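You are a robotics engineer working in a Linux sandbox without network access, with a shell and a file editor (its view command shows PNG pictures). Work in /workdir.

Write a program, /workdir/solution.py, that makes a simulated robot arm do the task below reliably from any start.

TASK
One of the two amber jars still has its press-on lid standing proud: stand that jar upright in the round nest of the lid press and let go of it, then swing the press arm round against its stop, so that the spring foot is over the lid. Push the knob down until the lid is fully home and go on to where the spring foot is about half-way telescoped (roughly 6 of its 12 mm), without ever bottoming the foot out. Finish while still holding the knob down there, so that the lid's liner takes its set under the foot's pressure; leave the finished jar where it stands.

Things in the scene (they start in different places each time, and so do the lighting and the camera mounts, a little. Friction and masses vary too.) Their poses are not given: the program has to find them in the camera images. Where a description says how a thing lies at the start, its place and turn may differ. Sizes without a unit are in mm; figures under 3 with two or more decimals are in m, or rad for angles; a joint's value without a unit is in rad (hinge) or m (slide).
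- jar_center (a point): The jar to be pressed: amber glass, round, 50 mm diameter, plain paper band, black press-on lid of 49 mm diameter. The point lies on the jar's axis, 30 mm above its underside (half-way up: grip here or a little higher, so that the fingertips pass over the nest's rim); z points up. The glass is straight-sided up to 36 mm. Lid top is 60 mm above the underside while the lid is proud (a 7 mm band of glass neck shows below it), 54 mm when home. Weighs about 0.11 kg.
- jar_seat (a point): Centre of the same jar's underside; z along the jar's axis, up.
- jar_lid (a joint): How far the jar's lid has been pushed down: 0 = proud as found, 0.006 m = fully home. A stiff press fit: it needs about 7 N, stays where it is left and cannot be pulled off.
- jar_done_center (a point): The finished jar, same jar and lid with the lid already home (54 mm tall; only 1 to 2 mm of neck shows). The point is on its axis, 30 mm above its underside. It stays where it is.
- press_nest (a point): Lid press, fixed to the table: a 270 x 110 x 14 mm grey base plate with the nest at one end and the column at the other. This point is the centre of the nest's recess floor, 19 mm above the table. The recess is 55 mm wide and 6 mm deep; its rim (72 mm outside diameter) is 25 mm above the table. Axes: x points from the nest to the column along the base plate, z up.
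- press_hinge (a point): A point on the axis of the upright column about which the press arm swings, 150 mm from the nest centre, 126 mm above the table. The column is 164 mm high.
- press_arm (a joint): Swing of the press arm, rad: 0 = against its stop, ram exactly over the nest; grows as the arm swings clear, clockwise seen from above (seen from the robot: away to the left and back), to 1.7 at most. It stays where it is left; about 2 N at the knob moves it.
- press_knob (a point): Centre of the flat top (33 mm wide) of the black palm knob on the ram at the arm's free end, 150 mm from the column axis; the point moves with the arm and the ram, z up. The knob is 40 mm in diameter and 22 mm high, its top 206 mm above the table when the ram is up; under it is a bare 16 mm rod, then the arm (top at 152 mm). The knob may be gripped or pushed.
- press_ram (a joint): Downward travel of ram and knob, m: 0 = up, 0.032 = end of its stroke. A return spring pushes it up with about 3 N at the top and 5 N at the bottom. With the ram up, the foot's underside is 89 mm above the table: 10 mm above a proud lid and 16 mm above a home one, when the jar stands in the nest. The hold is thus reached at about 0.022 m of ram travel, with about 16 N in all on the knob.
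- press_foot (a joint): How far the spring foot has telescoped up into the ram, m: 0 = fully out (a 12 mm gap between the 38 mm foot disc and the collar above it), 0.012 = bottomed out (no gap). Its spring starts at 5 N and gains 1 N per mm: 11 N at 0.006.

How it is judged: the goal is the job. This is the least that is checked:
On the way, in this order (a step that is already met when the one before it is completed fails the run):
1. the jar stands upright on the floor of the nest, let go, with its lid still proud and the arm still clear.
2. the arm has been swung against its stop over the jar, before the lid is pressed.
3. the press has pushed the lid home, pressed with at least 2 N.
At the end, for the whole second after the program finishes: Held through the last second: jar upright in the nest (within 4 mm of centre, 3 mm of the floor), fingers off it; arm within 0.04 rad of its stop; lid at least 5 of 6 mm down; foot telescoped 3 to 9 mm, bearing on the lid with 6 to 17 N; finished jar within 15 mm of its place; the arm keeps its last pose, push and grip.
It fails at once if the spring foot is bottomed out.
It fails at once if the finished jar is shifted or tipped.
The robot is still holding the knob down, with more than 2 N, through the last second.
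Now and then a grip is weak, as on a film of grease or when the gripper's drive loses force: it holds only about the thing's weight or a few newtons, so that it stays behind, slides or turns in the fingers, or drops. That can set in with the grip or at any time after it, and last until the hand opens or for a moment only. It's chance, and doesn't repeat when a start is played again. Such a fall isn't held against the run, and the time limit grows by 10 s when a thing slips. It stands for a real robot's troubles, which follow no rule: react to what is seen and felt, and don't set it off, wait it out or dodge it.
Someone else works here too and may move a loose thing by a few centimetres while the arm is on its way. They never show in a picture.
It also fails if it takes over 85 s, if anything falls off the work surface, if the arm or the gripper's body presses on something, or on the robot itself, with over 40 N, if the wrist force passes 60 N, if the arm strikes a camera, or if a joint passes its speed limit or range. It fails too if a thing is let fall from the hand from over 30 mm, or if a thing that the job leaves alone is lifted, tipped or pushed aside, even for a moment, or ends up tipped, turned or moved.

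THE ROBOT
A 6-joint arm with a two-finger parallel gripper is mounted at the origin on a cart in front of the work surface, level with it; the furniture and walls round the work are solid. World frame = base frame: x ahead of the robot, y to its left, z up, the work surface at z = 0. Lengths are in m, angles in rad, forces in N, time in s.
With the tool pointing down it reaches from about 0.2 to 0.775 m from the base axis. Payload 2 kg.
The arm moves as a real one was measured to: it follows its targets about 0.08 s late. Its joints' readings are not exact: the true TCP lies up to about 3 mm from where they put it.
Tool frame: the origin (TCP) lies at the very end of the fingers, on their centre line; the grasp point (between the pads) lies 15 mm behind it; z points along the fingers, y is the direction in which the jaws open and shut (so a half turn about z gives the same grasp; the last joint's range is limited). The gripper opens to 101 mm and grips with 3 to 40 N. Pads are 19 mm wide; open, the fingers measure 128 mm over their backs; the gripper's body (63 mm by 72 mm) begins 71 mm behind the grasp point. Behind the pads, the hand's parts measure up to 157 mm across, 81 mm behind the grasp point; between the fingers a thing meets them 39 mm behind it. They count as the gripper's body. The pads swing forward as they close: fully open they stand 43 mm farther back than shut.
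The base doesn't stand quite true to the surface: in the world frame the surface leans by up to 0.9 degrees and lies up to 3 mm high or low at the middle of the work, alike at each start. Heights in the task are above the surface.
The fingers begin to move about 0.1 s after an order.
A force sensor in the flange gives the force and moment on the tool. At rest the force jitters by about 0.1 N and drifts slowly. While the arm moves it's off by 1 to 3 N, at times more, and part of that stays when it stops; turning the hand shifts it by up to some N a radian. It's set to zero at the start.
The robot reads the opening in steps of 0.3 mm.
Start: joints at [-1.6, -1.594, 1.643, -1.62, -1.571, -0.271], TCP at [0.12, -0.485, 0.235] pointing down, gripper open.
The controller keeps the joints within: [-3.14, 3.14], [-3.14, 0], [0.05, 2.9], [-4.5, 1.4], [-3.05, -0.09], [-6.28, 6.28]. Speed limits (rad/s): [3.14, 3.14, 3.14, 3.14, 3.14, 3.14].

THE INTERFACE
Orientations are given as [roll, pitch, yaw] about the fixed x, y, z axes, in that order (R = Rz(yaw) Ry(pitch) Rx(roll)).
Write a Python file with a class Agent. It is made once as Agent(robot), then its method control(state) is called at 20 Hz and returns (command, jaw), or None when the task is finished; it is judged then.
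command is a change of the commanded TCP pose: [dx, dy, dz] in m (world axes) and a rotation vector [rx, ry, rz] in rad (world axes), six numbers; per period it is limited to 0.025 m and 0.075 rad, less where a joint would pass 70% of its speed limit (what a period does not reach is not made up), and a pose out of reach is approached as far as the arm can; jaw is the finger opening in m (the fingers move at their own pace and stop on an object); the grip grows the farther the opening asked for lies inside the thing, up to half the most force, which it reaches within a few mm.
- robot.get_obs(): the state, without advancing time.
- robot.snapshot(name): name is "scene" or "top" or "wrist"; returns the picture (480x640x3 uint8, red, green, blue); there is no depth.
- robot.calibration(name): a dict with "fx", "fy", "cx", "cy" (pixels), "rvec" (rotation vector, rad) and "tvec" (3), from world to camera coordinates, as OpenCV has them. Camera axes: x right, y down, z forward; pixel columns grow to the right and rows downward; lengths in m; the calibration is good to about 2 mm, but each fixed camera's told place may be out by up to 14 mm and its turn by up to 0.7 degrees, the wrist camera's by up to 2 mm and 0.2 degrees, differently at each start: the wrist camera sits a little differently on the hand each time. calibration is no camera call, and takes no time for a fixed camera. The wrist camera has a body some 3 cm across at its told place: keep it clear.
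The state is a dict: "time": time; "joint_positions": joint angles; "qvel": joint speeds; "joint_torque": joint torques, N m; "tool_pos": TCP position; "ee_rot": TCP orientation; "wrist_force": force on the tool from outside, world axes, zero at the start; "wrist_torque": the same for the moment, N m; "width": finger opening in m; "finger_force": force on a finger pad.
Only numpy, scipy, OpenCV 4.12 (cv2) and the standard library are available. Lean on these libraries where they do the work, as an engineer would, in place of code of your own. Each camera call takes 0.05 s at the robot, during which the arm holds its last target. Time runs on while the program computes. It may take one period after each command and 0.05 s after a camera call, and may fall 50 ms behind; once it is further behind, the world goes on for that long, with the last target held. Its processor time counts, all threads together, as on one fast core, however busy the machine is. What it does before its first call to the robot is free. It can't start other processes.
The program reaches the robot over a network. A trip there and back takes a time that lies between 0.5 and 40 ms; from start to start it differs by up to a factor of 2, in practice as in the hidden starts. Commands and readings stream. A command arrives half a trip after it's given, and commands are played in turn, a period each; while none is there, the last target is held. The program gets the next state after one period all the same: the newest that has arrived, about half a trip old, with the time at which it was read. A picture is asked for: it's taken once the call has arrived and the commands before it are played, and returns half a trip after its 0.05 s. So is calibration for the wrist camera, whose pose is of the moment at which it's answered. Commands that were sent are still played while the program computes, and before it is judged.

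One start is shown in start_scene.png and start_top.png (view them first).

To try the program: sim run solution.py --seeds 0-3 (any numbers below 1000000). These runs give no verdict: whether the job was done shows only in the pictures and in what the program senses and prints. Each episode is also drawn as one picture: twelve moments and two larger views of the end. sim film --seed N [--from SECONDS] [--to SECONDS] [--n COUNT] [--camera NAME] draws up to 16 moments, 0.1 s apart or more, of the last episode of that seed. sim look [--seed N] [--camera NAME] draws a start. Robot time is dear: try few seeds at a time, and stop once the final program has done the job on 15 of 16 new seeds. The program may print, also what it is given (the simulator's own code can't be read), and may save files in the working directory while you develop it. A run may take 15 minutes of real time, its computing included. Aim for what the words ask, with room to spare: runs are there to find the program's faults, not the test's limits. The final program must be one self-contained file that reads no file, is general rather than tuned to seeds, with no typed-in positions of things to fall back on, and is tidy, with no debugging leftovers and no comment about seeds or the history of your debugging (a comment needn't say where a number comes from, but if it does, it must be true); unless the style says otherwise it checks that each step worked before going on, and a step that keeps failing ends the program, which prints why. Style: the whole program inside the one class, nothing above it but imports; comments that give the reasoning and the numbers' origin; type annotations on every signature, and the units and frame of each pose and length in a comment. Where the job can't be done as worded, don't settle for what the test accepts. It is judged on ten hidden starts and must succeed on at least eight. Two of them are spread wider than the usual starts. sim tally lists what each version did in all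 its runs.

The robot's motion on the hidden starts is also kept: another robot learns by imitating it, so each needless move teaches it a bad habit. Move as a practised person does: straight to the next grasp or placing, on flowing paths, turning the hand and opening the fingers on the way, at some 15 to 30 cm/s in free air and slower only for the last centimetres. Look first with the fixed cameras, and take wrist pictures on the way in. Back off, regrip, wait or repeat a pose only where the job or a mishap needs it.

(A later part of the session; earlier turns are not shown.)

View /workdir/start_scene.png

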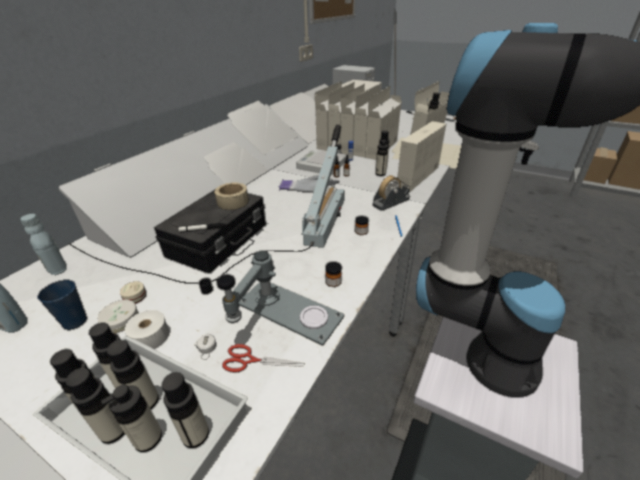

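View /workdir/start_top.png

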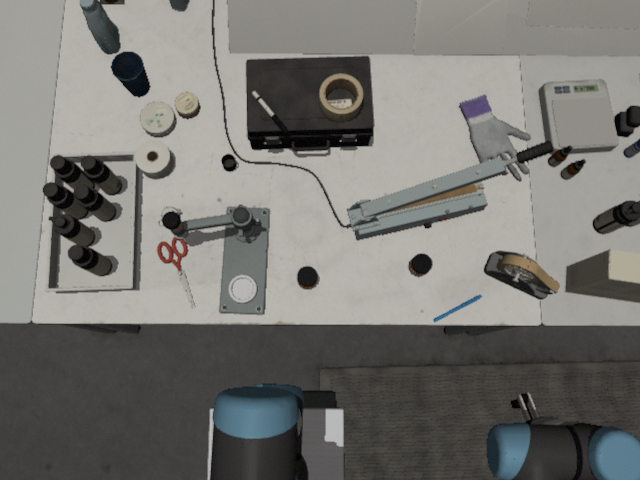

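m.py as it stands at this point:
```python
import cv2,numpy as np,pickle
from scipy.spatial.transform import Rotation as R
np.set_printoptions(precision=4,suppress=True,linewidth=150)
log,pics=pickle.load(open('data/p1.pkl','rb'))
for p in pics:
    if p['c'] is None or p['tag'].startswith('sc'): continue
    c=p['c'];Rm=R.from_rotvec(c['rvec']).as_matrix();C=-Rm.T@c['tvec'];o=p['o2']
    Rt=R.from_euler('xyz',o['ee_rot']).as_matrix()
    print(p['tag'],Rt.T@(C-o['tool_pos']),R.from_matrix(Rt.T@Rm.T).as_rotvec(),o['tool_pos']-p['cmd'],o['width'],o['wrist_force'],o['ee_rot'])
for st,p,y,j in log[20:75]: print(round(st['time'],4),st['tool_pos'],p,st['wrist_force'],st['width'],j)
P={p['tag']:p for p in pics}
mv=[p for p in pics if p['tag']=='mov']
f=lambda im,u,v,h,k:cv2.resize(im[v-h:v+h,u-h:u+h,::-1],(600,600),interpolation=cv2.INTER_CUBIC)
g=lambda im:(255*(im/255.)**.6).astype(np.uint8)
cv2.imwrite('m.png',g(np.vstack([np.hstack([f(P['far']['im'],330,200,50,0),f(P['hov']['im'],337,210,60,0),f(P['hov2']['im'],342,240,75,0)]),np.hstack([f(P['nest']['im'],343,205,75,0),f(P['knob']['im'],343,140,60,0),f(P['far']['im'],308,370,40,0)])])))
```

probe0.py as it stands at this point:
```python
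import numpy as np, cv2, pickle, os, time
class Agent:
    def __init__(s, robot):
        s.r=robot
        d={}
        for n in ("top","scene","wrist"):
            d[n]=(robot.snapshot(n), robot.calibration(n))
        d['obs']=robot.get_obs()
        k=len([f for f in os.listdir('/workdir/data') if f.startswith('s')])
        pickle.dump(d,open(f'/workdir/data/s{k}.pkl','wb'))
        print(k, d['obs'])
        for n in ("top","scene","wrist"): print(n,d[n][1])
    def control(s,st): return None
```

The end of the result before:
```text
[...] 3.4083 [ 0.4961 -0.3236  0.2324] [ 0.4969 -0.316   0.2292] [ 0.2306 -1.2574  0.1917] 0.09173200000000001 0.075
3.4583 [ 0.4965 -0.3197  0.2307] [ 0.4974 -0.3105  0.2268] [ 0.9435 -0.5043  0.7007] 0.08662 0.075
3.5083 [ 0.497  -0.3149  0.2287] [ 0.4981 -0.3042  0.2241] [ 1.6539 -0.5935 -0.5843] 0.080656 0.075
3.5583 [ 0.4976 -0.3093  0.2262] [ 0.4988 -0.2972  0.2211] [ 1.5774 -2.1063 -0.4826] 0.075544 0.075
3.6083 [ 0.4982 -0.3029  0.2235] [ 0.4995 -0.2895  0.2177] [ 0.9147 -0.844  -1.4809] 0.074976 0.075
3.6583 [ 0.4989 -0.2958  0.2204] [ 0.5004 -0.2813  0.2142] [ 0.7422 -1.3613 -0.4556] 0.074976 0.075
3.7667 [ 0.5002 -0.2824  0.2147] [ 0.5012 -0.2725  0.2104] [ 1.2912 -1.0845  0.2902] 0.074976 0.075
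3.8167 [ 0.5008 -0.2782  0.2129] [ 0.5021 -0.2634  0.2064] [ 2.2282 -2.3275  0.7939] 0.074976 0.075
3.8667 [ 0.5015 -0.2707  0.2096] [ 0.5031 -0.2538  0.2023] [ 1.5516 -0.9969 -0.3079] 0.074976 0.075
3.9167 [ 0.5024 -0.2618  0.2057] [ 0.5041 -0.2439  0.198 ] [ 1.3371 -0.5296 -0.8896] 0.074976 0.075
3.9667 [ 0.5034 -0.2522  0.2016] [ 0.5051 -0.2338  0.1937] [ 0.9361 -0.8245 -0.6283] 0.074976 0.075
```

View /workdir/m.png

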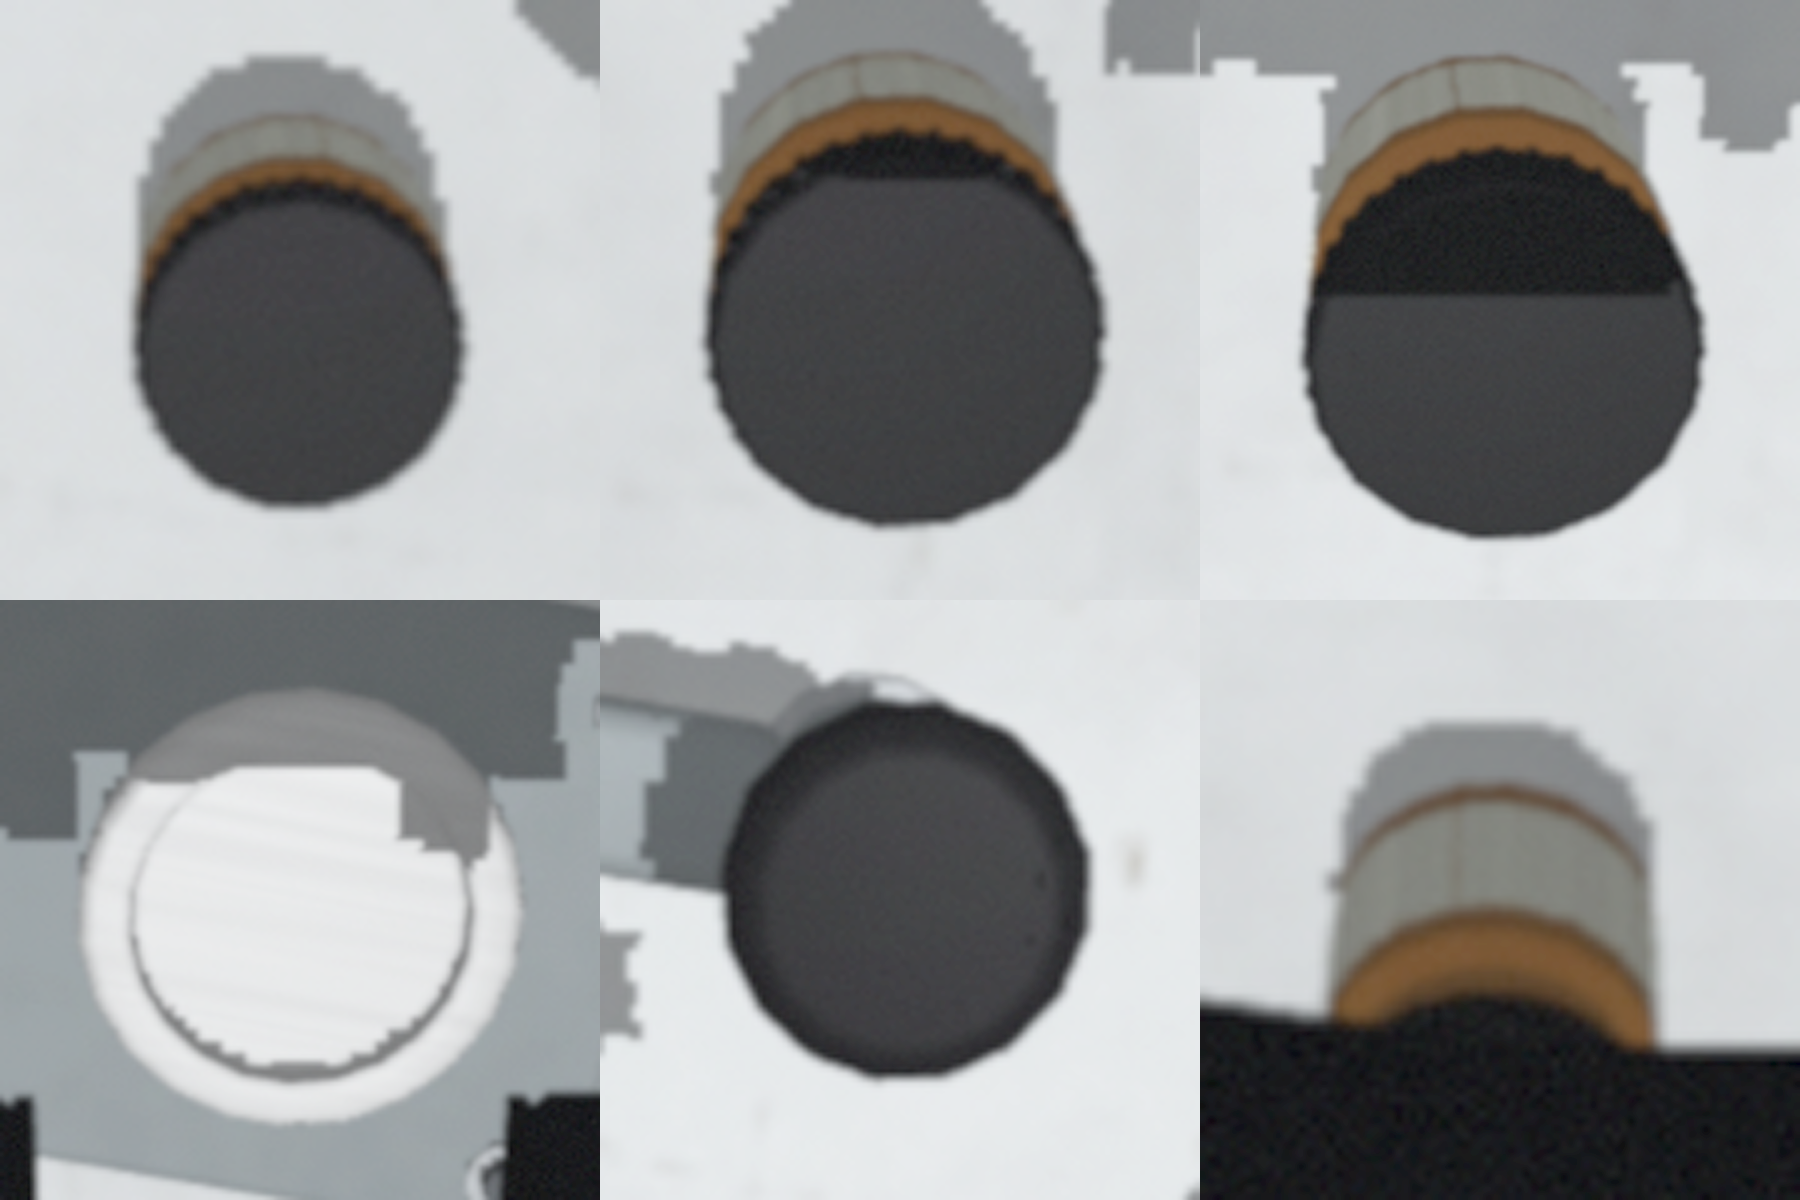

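```bash
cd /workdir; sed -i '/print/d' probe0.py; sim run probe0.py --seeds 2-19 | grep -c ran; cat > lib.py <<'E'
import cv2,numpy as np,pickle
from types import SimpleNamespace as NS
from scipy.spatial.transform import Rotation as R
from scipy.optimize import least_squares
from scipy.ndimage import map_coordinates
np.set_printoptions(precision=4,suppress=True,linewidth=170)
def view(im,c):
    Rm=R.from_rotvec(c['rvec']).as_matrix()
    return NS(rgb=im,K=np.array([[c['fx'],0,c['cx']],[0,c['fy'],c['cy']],[0,0,1]]),R=Rm,eye=-Rm.T@c['tvec'])
def proj(v,P):
    q=(np.asarray(P)-v.eye)@(v.K@v.R).T;return q[...,:2]/q[...,2:]
A=np.linspace(0,2*np.pi,64,endpoint=False);N=np.c_[np.cos(A),np.sin(A)]
def body(prof): return np.vstack([np.c_[r*N,np.full(len(N),z)] for z,r in prof])
def fit(v,c,prof,sign=1,ch=0,reach=(25,6,3)):
    B=body(prof);c=np.array(c,float);g=v.rgb[...,ch].astype(float)
    for r in reach:
        uv=proj(v,c+B);S=uv[np.argmax(uv@N.T,0)];t=np.arange(-r,r+.01,.5)
        P=S[:,None]+t[None,:,None]*N[:,None];pr=map_coordinates(g,[P[...,1],P[...,0]],order=1)
        d=sign*np.gradient(pr,axis=1)/(pr+20 if r>5 else 1);k=np.clip(d.argmax(1),2,len(t)-3)
        w=np.clip(np.take_along_axis(d,k[:,None]+np.arange(-2,3),1),1e-6,None);e=t[k]+.5*(w@np.arange(-2,3))/w.sum(1)
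        h=(S*N).sum(1)+e
        f=lambda x:(proj(v,x+B)@N.T).max(0)-h
        s=least_squares(f,c,loss='soft_l1',f_scale=.4,x_scale=1e-3);c=s.x
    return c,s.fun
E
cat > m.py <<'E'
from lib import *
log,pics=pickle.load(open('data/p1.pkl','rb'))
P={p['tag']:p for p in pics}
p=P['far'];v=view(p['im'],p['c']);Rt=R.from_euler('xyz',p['o2']['ee_rot']).as_matrix();he=Rt.T@(v.eye-p['o2']['tool_pos']);hr=v.R@Rt
for h in (.010,.012,.014):
  for r0 in (.0245,.0235):
    prof=[(0,r0),(-.001,.0245),(-h,.0245)]
    for t,c in (('hov',[.52,-.09,.06]),('hov2',[.52,-.09,.06]),('far',[.495,-.3,.054])):
        v=view(P[t]['im'],P[t]['c']);x,f=fit(v,c,prof);print(h,r0,t,x,np.std(f).round(2),end=' | ')
    print()
prof=[(0,.0245),(-.012,.0245)]
sts=sorted([l[0] for l in log]+[p['o'] for p in pics],key=lambda s:s['time']);T=[s['time'] for s in sts]
from scipy.interpolate import CubicSpline
T,ix=np.unique(T,return_index=True);sp=CubicSpline(T,[sts[i]['tool_pos'] for i in ix]);yw=CubicSpline(T,[sts[i]['ee_rot'][2] for i in ix])
mv=[p for p in pics if p['tag']=='mov']
for i,c in ((1,[.495,-.3,.054]),(2,[.495,-.3,.054]),(4,[.52,-.09,.06])):
    p=mv[i]
    for dt in (0,.025,.05,.0667):
        t=p['o']['time']-dt;Rt=R.from_euler('xyz',[np.pi,0,yw(t)]).as_matrix()
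        vv=NS(rgb=p['im'],K=v.K,R=hr@Rt.T,eye=sp(t)+Rt@he);x,f=fit(vv,c,prof);print(i,dt,x,np.std(f))
# band profile
for t,c in (('hov',[.52,-.09,.06]),('hov2',[.52,-.09,.06]),('far',[.495,-.3,.054])):
    v=view(P[t]['im'],P[t]['c']);x,f=fit(v,c,prof);a=np.arctan2(*(v.eye-x)[1::-1])+np.linspace(-.5,.5,15)
    z=np.arange(0,-.066,-.002);Q=x+np.stack([.025*np.cos(a)[None]+0*z[:,None],.025*np.sin(a)[None]+0*z[:,None],z[:,None]+0*a[None]],-1);uv=proj(v,Q).astype(np.float32)
    im=cv2.remap(v.rgb,uv[...,0],uv[...,1],cv2.INTER_LINEAR).mean(1);print(t);print(im.T.astype(int))
# reach
s=log[0][0];q=s['joint_positions']
def fk(q):
    T=np.diag([-1.,-1,1,1])
    for qi,d,a,al in zip(q,[.1625,0,0,.1333,.0997,.0996],[0,-.425,-.3922,0,0,0],[np.pi/2,0,0,np.pi/2,-np.pi/2,0]):
        c,s=np.cos(qi),np.sin(qi);T=T@np.array([[c,-s*np.cos(al),s*np.sin(al),a*c],[s,c*np.cos(al),-c*np.sin(al),a*s],[0,np.sin(al),np.cos(al),d],[0,0,0,1]])
    return T
for s in (log[0][0],log[-1][0]):print(fk(s['joint_positions'])[:3,3],s['tool_pos'],s['joint_positions'])
E
python3 m.py
```

```text
18
0.01 0.0245 hov [ 0.5149 -0.0834  0.0566] 0.42 | 0.01 0.0245 hov2 [ 0.5147 -0.0835  0.0578] 0.48 | 0.01 0.0245 far [ 0.4928 -0.2964  0.0473] 0.48 | 
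0.01 0.0235 hov [ 0.5149 -0.0837  0.0581] 0.41 | 0.01 0.0235 hov2 [ 0.5147 -0.0838  0.0593] 0.46 | 0.01 0.0235 far [ 0.4928 -0.2969  0.0495] 0.45 | 
0.012 0.0245 hov [ 0.5148 -0.0829  0.0556] 0.48 | 0.012 0.0245 hov2 [ 0.5146 -0.0826  0.0564] 0.56 | 0.012 0.0245 far [ 0.4927 -0.2955  0.045 ] 0.52 | 
0.012 0.0235 hov [ 0.5148 -0.0831  0.057 ] 0.45 | 0.012 0.0235 hov2 [ 0.5147 -0.083   0.058 ] 0.51 | 0.012 0.0235 far [ 0.4927 -0.2959  0.047 ] 0.5 | 
0.014 0.0245 hov [ 0.5147 -0.0821  0.0539] 0.57 | 0.014 0.0245 hov2 [ 0.5145 -0.0817  0.0549] 0.68 | 0.014 0.0245 far [ 0.4926 -0.2945  0.0427] 0.55 | 
0.014 0.0235 hov [ 0.5148 -0.0824  0.0556] 0.52 | 0.014 0.0235 hov2 [ 0.5146 -0.0821  0.0567] 0.63 | 0.014 0.0235 far [ 0.4927 -0.2951  0.045 ] 0.55 | 
1 0 [ 0.5013 -0.2918  0.0443] 0.48581524536283993
1 0.025 [ 0.4981 -0.2931  0.0446] 0.4911435678309097
1 0.05 [ 0.4942 -0.2946  0.0446] 0.49147192718170074
1 0.0667 [ 0.4914 -0.2956  0.0445] 0.4907823155443794
2 0 [ 0.4932 -0.2906  0.0442] 0.46556934709595993
2 0.025 [ 0.4928 -0.2941  0.0458] 0.45000299046465175
2 0.05 [ 0.4924 -0.2981  0.0474] 0.46553265705755886
2 0.0667 [ 0.4922 -0.3006  0.0486] 0.4597678778975821
4 0 [ 0.5158 -0.0715  0.0495] 0.42935578014324816
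4 0.025 [ 0.5155 -0.0754  0.0512] 0.43583728577683883
4 0.05 [ 0.5151 -0.0801  0.0532] 0.4321957299064127
4 0.0667 [ 0.5147 -0.0835  0.0548] 0.4276873652686729
hov
[[ 8  8 12 22 38 56 68 74 76 76 73 68 63 61 65 73 80 84 85 86 86 85 85 85 85 83 81 78 77 78 82 86 89]
 [ 8  8  9 14 23 32 39 42 44 44 42 40 40 43 53 67 78 84 87 87 87 87 87 87 86 84 80 75 73 74 80 87 91]
 [ 8  8  8  9 11 15 17 19 19 19 19 19 21 28 41 57 69 76 79 79 80 80 80 79 78 76 72 67 66 70 78 86 92]]
hov2
[[  7   7   7  12  29  57  78  84  84  84  82  77  67  62  66  79  90  93  93  93  93  93  93  93  93  92  88  82  77  81  90  96  98]
 [  8   8   8  10  18  34  45  48  48  48  48  45  41  40  51  72  89  94  95  95  94  95  95  95  95  93  88  78  70  76  89  98 101]
 [  9   8   8   9  11  16  20  22  22  22  21  20  19  22  37  61  80  85  86  86  86  86  87  87  86  84  79  68  62  71  88  99 103]]
far
[[11 12 16 23 33 45 55 62 65 64 64 65 70 76 80 83 85 85 86 86 86 85 84 82 80 78 77 79 82 85 87 88 89]
 [10 11 12 15 20 27 33 37 39 41 44 51 61 71 79 83 86 87 87 87 87 86 84 81 78 75 74 77 81 85 89 91 92]
 [11 11 11 11 12 14 16 17 19 22 29 38 50 61 70 75 78 79 80 80 79 78 76 74 71 69 69 73 80 85 89 92 93]]
[ 0.119  -0.4853  0.4684] [ 0.1197 -0.4854  0.235 ] [-1.6003 -1.5939  1.6434 -1.6203 -1.5708 -0.2713]
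[0.7092 0.1867 0.4934] [0.7092 0.1874 0.26  ] [ 0.0747 -0.9791  0.7795 -1.3712 -1.5708  3.1163]
```

```bash
cd /workdir; cat > m.py <<'E'
from lib import *
log,pics=pickle.load(open('data/p1.pkl','rb'))
P={p['tag']:p for p in pics}
vs=[view(P[t]['im'],P[t]['c']) for t in ('hov','hov2')]
for h in (.008,.009,.010):
  for r0,rb in ((.0245,.0245),(.0235,.0245),(.0228,.0245),(.0235,.025)):
    prof=[(0,r0),(-.0012,rb),(-h,rb)]
    print(h,r0,rb,*[(x,round(np.std(f),2)) for x,f in (fit(v,[.52,-.09,.06],prof) for v in vs)])
v=view(P['nest']['im'],P['nest']['c'])
x,f=fit(v,[.514,.068,.025],[(0,.036)],sign=-1,ch=1,reach=(12,6,3));print(x,f.round(1))
x,f=fit(v,[.514,.068,.025],[(0,.036),(-.011,.036)],sign=-1,ch=1,reach=(12,6,3));print(x,f.round(1))
yaw=-.2
def plan(v,c,yaw,xs,ys,z):
    X,Y=np.meshgrid(xs,ys);Q=np.stack([c[0]+X*np.cos(yaw)-Y*np.sin(yaw),c[1]+X*np.sin(yaw)+Y*np.cos(yaw),z+0*X],-1);uv=proj(v,Q).astype(np.float32)
    return cv2.remap(v.rgb,uv[...,0],uv[...,1],cv2.INTER_CUBIC)
im=plan(v,x,yaw,np.arange(-.08,.23,.0002),np.arange(.08,-.08,-.0002),x[2]-.011)
for i in range(0,1550,50): im[:12,i]=(255,0,0)
for i in range(0,800,50): im[i,:12]=(255,0,0)
im[400]=(255,0,0);im[:,400]=(255,0,0)
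cv2.imwrite('m.png',(255*(im[...,::-1]/255.)**.6).astype(np.uint8))
v=view(P['knob']['im'],P['knob']['c'])
for prof in ([(0,.0165),(-.004,.02),(-.018,.02)],[(0,.0165),(-.006,.02),(-.014,.02)],[(0,.0165),(-.003,.019),(-.008,.02),(-.012,.02)]):
    x,f=fit(v,[.669,.187,.206],prof);print(x,np.std(f))
E
python3 m.py
```

View /workdir/m.png

```text
0.008 0.0245 0.0245 (array([ 0.515 , -0.0841,  0.0578]), np.float64(0.43)) (array([ 0.5148, -0.0842,  0.0589]), np.float64(0.5))
0.008 0.0235 0.0245 (array([ 0.515 , -0.0846,  0.0599]), np.float64(0.43)) (array([ 0.5149, -0.0847,  0.0608]), np.float64(0.51))
0.008 0.0228 0.0245 (array([ 0.515 , -0.0846,  0.0599]), np.float64(0.43)) (array([ 0.5149, -0.0847,  0.0608]), np.float64(0.51))
0.008 0.0235 0.025 (array([ 0.5148, -0.0829,  0.055 ]), np.float64(0.43)) (array([ 0.5147, -0.0831,  0.057 ]), np.float64(0.52))
0.009 0.0245 0.0245 (array([ 0.5149, -0.0837,  0.0572]), np.float64(0.4)) (array([ 0.5147, -0.0838,  0.0583]), np.float64(0.47))
0.009 0.0235 0.0245 (array([ 0.515 , -0.0842,  0.0592]), np.float64(0.43)) (array([ 0.5148, -0.0843,  0.0602]), np.float64(0.48))
0.009 0.0228 0.0245 (array([ 0.515 , -0.0842,  0.0592]), np.float64(0.43)) (array([ 0.5148, -0.0843,  0.0602]), np.float64(0.48))
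0.009 0.0235 0.025 (array([ 0.5148, -0.0825,  0.0543]), np.float64(0.44)) (array([ 0.5146, -0.0827,  0.0564]), np.float64(0.49))
0.01 0.0245 0.0245 (array([ 0.5149, -0.0834,  0.0566]), np.float64(0.42)) (array([ 0.5147, -0.0835,  0.0578]), np.float64(0.48))
0.01 0.0235 0.0245 (array([ 0.5149, -0.0838,  0.0584]), np.float64(0.4)) (array([ 0.5148, -0.084 ,  0.0597]), np.float64(0.45))
0.01 0.0228 0.0245 (array([ 0.5149, -0.0838,  0.0584]), np.float64(0.4)) (array([ 0.5148, -0.084 ,  0.0597]), np.float64(0.45))
0.01 0.0235 0.025 (array([ 0.5147, -0.0821,  0.0536]), np.float64(0.41)) (array([ 0.5146, -0.0823,  0.0559]), np.float64(0.46))
[ 0.511   0.0755 -0.005 ] [ 1.   0.  -0.2 -0.9 -0.6 -0.7 -0.7 -0.5  0.5  2.3  1.9  2.   2.6  3.2  3.5 -2.1 -1.8 -1.6 -1.4 -1.7 -1.7 -1.5 -1.4 -1.2  0.3  1.3  1.8  2.9  3.2  3.3  3.4  0.6 -1.4
 -0.6 -1.4 -1.5  1.3 -0.5 -2.   0.5 -1.8  2.8  2.7  2.5  1.5  0.9  0.3 -1.1 -1.7 -1.9 -2.  -2.1 -2.3  0.2 -1.6  1.9  2.7 -2.6  0.1 -0.7  2.8  2.2  0.6  0.7]
[ 0.5104  0.0775 -0.0089] [ 0.4 -0.3 -0.2 -0.5  0.  -0.4 -0.1  0.   0.6  2.3  2.2  2.4  2.5  3.  -2.9 -2.5 -1.7 -1.4 -2.  -2.1 -2.2 -2.  -1.8 -1.6 -0.6  0.5  1.   1.5  2.6  2.8  2.9  3.3  3.4
  3.6 -1.2  0.3 -0.6 -1.9 -1.8 -1.  -1.   3.   2.9  2.7  1.8  1.7  1.1 -0.3 -0.8 -1.3 -1.5 -1.7 -1.7 -2.2 -0.8 -2.3  0.4 -1.8  1.8  2.9  2.1  0.8  0.7  0.7]
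[0.6624 0.1898 0.2027] 0.3060021687755578
[0.6621 0.1897 0.2056] 0.29305812794464725
[0.6619 0.1896 0.208 ] 0.32715914703620047
```

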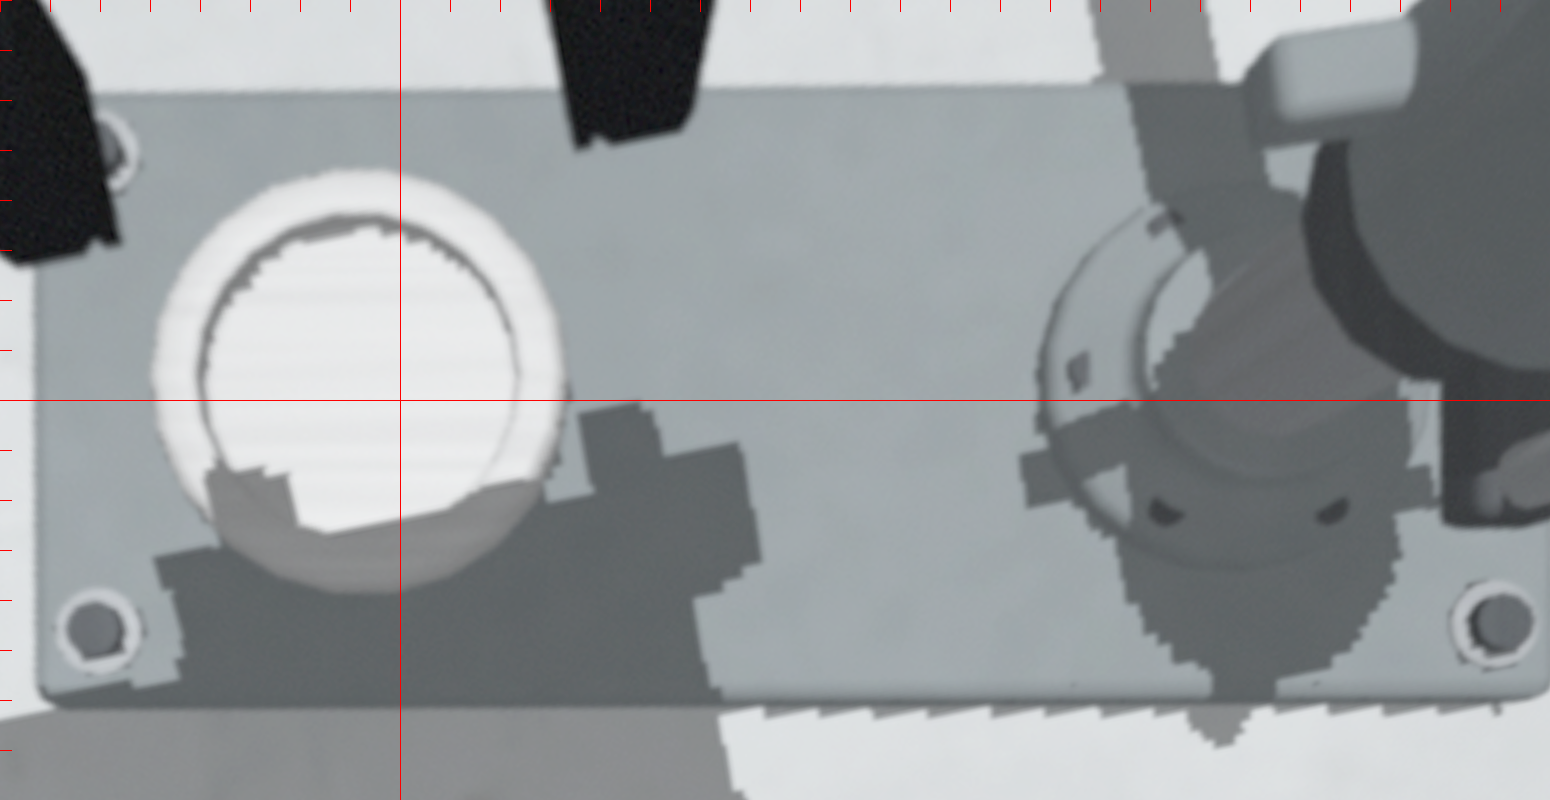

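```bash
cd /workdir; cat > per.py <<'E'
from lib import *
import time
STEP=.002
def plan(v,img,c,half,z):
    n=np.round(np.array(half)/STEP).astype(int);o=np.array(c[:2])-n*STEP
    H=v.K@v.R@np.c_[[STEP,0,0],[0,STEP,0],np.r_[o,z]-v.eye]
    return cv2.warpPerspective(img,H,tuple(2*n+1),flags=cv2.INTER_LINEAR|cv2.WARP_INVERSE_MAP,borderMode=cv2.BORDER_REPLICATE),o
def slopes(v,c,half,z,soft):
    g,o=plan(v,cv2.cvtColor(v.rgb,cv2.COLOR_RGB2GRAY),c,half,z)
    g=cv2.GaussianBlur(np.log(g.astype(np.float32)+20),(0,0),.8)
    gy,gx=np.gradient(g);m=np.hypot(gx,gy)+soft
    return gx/m,gy/m,o
def discs(v,c,half,z,r,sign,soft,n):
    gx,gy,o=slopes(v,c,np.array(half)+r,z,soft)
    k=int(r/STEP)+3;Y,X=np.mgrid[-k:k+1,-k:k+1].astype(np.float32);d=np.hypot(X,Y)+1e-6;w=np.exp(-.5*((d-r/STEP)/.6)**2);w=sign*w/w.sum()/d
    s=cv2.filter2D(gx,-1,w*X,borderType=cv2.BORDER_CONSTANT)+cv2.filter2D(gy,-1,w*Y,borderType=cv2.BORDER_CONSTANT)
    j,i=np.nonzero((s==cv2.dilate(s,np.ones((15,15))))&(s>.1));b=np.argsort(-s[j,i])[:n]
    return [(float(s[j[q],i[q]]),np.r_[o+STEP*np.array([i[q],j[q]]),z]) for q in b]
def press(v):
    gx,gy,o=slopes(v,[.45,0],[.5,.75],.012,.04)
    t=np.linspace(0,1,20);L=-.055+.26*t;W=-.045+.09*t[::2]
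    P=np.r_[L+.055j,L-.055j,-.058+1j*W];Nn=np.r_[1j+0*L,-1j+0*L,-1+0*W]
    yaws=np.radians(np.arange(-180,180,.5));e=np.exp(1j*yaws)[:,None];out=[]
    for s,c in discs(v,[.45,0],[.3,.6],.025,.036,-1,.04,8):
        Q=(complex(*(c[:2]-o))+e*P)/STEP;n=e*Nn
        sc=(map_coordinates(gx,[Q.imag,Q.real],order=1)*n.real+map_coordinates(gy,[Q.imag,Q.real],order=1)*n.imag).mean(1)
        out.append((s+sc.max(),s,c,yaws[sc.argmax()]))
    return sorted(out,key=lambda x:-x[0])
if __name__=='__main__':
  ims=[]
  for k in range(20):
    d=pickle.load(open(f'data/s{k}.pkl','rb'));v=view(*d['top']);t=time.time()
    o=press(v);_,s,c,yaw=o[0];h=c[:2]+.15*np.array([np.cos(yaw),np.sin(yaw)])
    kn=[(round(s,2),p) for s,p in discs(v,h,[.17,.17],.2,.02,1,.12,6) if abs(np.linalg.norm(p[:2]-h)-.15)<.015]
    js=discs(v,[.45,0],[.3,.6],.055,.0245,1,.12,5)
    print(k,[round(x[0],2) for x in o[:2]],c[:2],round(yaw,2),'knob',[(s,p[:2],round(np.linalg.norm(p[:2]-h),3)) for s,p in kn[:2]],'\n     ',[(round(s,2),*p[:2].round(3).tolist()) for s,p in js],round(time.time()-t,3))
E
python3 per.py | sed 's/np.float64//g;s/array//g'
```

```text
0 [(1.17), (0.69)] [0.516 0.07 ] -0.21 knob [(0.75, ([0.6727, 0.1888]), (0.15))] 
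      [(0.74, 0.498, -0.298), (0.71, 0.522, -0.086), (0.65, 0.722, 0.218), (0.59, 0.512, 0.46), (0.58, 0.664, 0.534)] 0.076
1 [(1.26), (0.78)] [0.494 0.042] 0.18 knob [(0.76, ([0.5695, 0.1993]), (0.149))] 
      [(0.74, 0.408, -0.096), (0.71, 0.414, -0.382), (0.62, 0.608, 0.232), (0.57, 0.488, 0.476), (0.56, 0.64, 0.55)] 0.07
2 [(1.07), (0.71)] [0.504 0.11 ] 0.03 knob [(0.7, ([0.5899, 0.2519]), (0.152)), (0.41, ([0.5719, 0.2319]), (0.144))] 
      [(0.67, 0.496, -0.222), (0.66, 0.398, -0.318), (0.61, 0.63, 0.292), (0.58, 0.648, 0.522), (0.56, 0.498, 0.448)] 0.067
3 [(1.0), (0.67)] [0.484 0.164] -0.2 knob [(0.66, ([0.627 , 0.2881]), (0.154)), (0.49, ([0.765 , 0.0481]), (0.159))] 
      [(0.72, 0.482, -0.168), (0.71, 0.45, -0.39), (0.6, 0.512, 0.466), (0.59, 0.67, 0.328), (0.57, 0.666, 0.542)] 0.064
4 [(1.12), (0.72)] [0.476 0.062] -0.1 knob [(0.73, ([0.5772, 0.1883]), (0.15)), (0.31, ([ 0.7332, -0.0657]), (0.156))] 
      [(0.67, 0.446, -0.338), (0.66, 0.444, -0.258), (0.62, 0.618, 0.218), (0.59, 0.652, 0.526), (0.58, 0.502, 0.454)] 0.066
5 [(0.82), (0.74)] [0.492 0.082] -0.2 knob [(0.75, ([0.631 , 0.2021]), (0.15))] 
      [(0.72, 0.458, -0.088), (0.71, 0.456, -0.274), (0.63, 0.676, 0.234), (0.61, 0.642, 0.53), (0.59, 0.492, 0.458)] 0.067
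6 [(0.93), (0.73)] [0.448 0.008] -0.05 knob [(0.65, ([0.5918, 0.1521]), (0.152)), (0.54, ([0.6938, 0.1021]), (0.14))] 
      [(0.62, 0.426, -0.124), (0.56, 0.634, 0.18), (0.54, 0.514, -0.36), (0.53, 0.646, 0.532), (0.52, 0.494, 0.454)] 0.066
7 [(1.12), (0.73)] [0.466 0.092] 0.1 knob [(0.74, ([0.5792, 0.2537]), (0.15)), (0.49, ([0.7512, 0.0377]), (0.153))] 
      [(0.7, 0.426, -0.324), (0.68, 0.494, -0.162), (0.65, 0.622, 0.292), (0.57, 0.502, 0.452), (0.57, 0.654, 0.526)] 0.07
8 [(1.15), (0.76)] [0.462 0.014] -0.11 knob [(0.71, ([0.577, 0.143]), (0.15)), (0.6, ([0.697, 0.109]), (0.141))] 
      [(0.69, 0.47, -0.192), (0.67, 0.446, -0.288), (0.63, 0.616, 0.168), (0.57, 0.498, 0.458), (0.57, 0.65, 0.536)] 0.07
9 [(1.05), (0.81)] [ 0.442 -0.058] 0.1 knob [(0.74, ([0.5472, 0.1017]), (0.151)), (0.36, ([0.5272, 0.0897]), (0.147))] 
      [(0.7, 0.436, -0.17), (0.69, 0.52, -0.368), (0.6, 0.584, 0.122), (0.58, 0.662, 0.464), (0.58, 0.67, 0.538)] 0.077
10 [(1.14), (0.68)] [0.458 0.074] -0.19 knob [(0.77, ([0.5772, 0.1934]), (0.151)), (0.35, ([0.5532, 0.1734]), (0.138))] 
      [(0.74, 0.432, -0.362), (0.72, 0.478, -0.07), (0.64, 0.62, 0.224), (0.58, 0.48, 0.456), (0.58, 0.632, 0.532)] 0.073
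11 [(1.35), (0.61)] [0.488 0.078] -0.15 knob [(0.65, ([0.6204, 0.2038]), (0.149))] 
      [(0.64, 0.492, -0.328), (0.63, 0.43, -0.184), (0.56, 0.664, 0.236), (0.49, 0.652, 0.538), (0.48, 0.5, 0.464)] 0.072
12 [(1.05), (0.71)] [0.448 0.048] -0.14 knob [(0.76, ([0.5705, 0.1751]), (0.15)), (0.49, ([0.7505, 0.0511]), (0.156))] 
      [(0.7, 0.426, -0.152), (0.67, 0.402, -0.286), (0.63, 0.61, 0.204), (0.58, 0.504, 0.468), (0.58, 0.656, 0.542)] 0.068
13 [(1.3), (0.65)] [0.446 0.118] -0.1 knob [(0.63, ([0.5513, 0.2476]), (0.151)), (0.44, ([ 0.5313, -0.0344]), (0.152))] 
      [(0.59, 0.566, -0.03), (0.58, 0.504, -0.316), (0.56, 0.586, 0.286), (0.46, 0.514, 0.47), (0.44, 0.662, 0.472)] 0.073
14 [(1.31), (0.61)] [0.45  0.058] 0.15 knob [(0.75, ([0.5464, 0.2202]), (0.149)), (0.45, ([0.7464, 0.0622]), (0.149))] 
      [(0.71, 0.424, -0.128), (0.69, 0.41, -0.304), (0.68, 0.584, 0.254), (0.57, 0.504, 0.5), (0.55, 0.644, 0.55)] 0.075
15 [(1.23), (0.7)] [0.432 0.15 ] -0.19 knob [(0.63, ([0.5732, 0.2714]), (0.15)), (0.24, ([0.4712, 0.2454]), (0.164))] 
      [(0.58, 0.614, 0.314), (0.57, 0.436, -0.034), (0.53, 0.466, -0.312), (0.43, 0.498, 0.468), (0.43, 0.746, 0.136)] 0.066
16 [(1.0), (0.84)] [0.492 0.03 ] -0.06 knob [(0.74, ([0.6157, 0.1708]), (0.152)), (0.42, ([0.5917, 0.1528]), (0.141))] 
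      [(0.71, 0.428, -0.134), (0.69, 0.414, -0.234), (0.62, 0.664, 0.2), (0.6, 0.642, 0.52), (0.58, 0.636, 0.446)] 0.072
17 [(0.94), (0.68)] [0.45  0.142] -0.08 knob [(0.63, ([0.5555, 0.2742]), (0.151)), (0.36, ([0.5355, 0.2502]), (0.136))] 
      [(0.6, 0.456, -0.166), (0.58, 0.42, -0.33), (0.55, 0.592, 0.314), (0.42, 0.63, 0.466), (0.41, 0.636, 0.54)] 0.069
18 [(1.37), (0.67)] [0.438 0.132] -0.17 knob [(0.73, ([0.5977, 0.252 ]), (0.146)), (0.33, ([0.4817, 0.216 ]), (0.151))] 
      [(0.74, 0.44, -0.106), (0.72, 0.464, -0.402), (0.62, 0.64, 0.292), (0.59, 0.504, 0.466), (0.57, 0.654, 0.54)] 0.068
19 [(1.38), (0.63)] [0.454 0.158] -0.17 knob [(0.62, ([0.5779, 0.2792]), (0.148)), (0.26, ([0.4859, 0.2232]), (0.147))] 
      [(0.69, 0.504, -0.294), (0.66, 0.448, -0.152), (0.54, 0.618, 0.32), (0.43, 0.516, 0.498), (0.43, 0.506, 0.474)] 0.071
```

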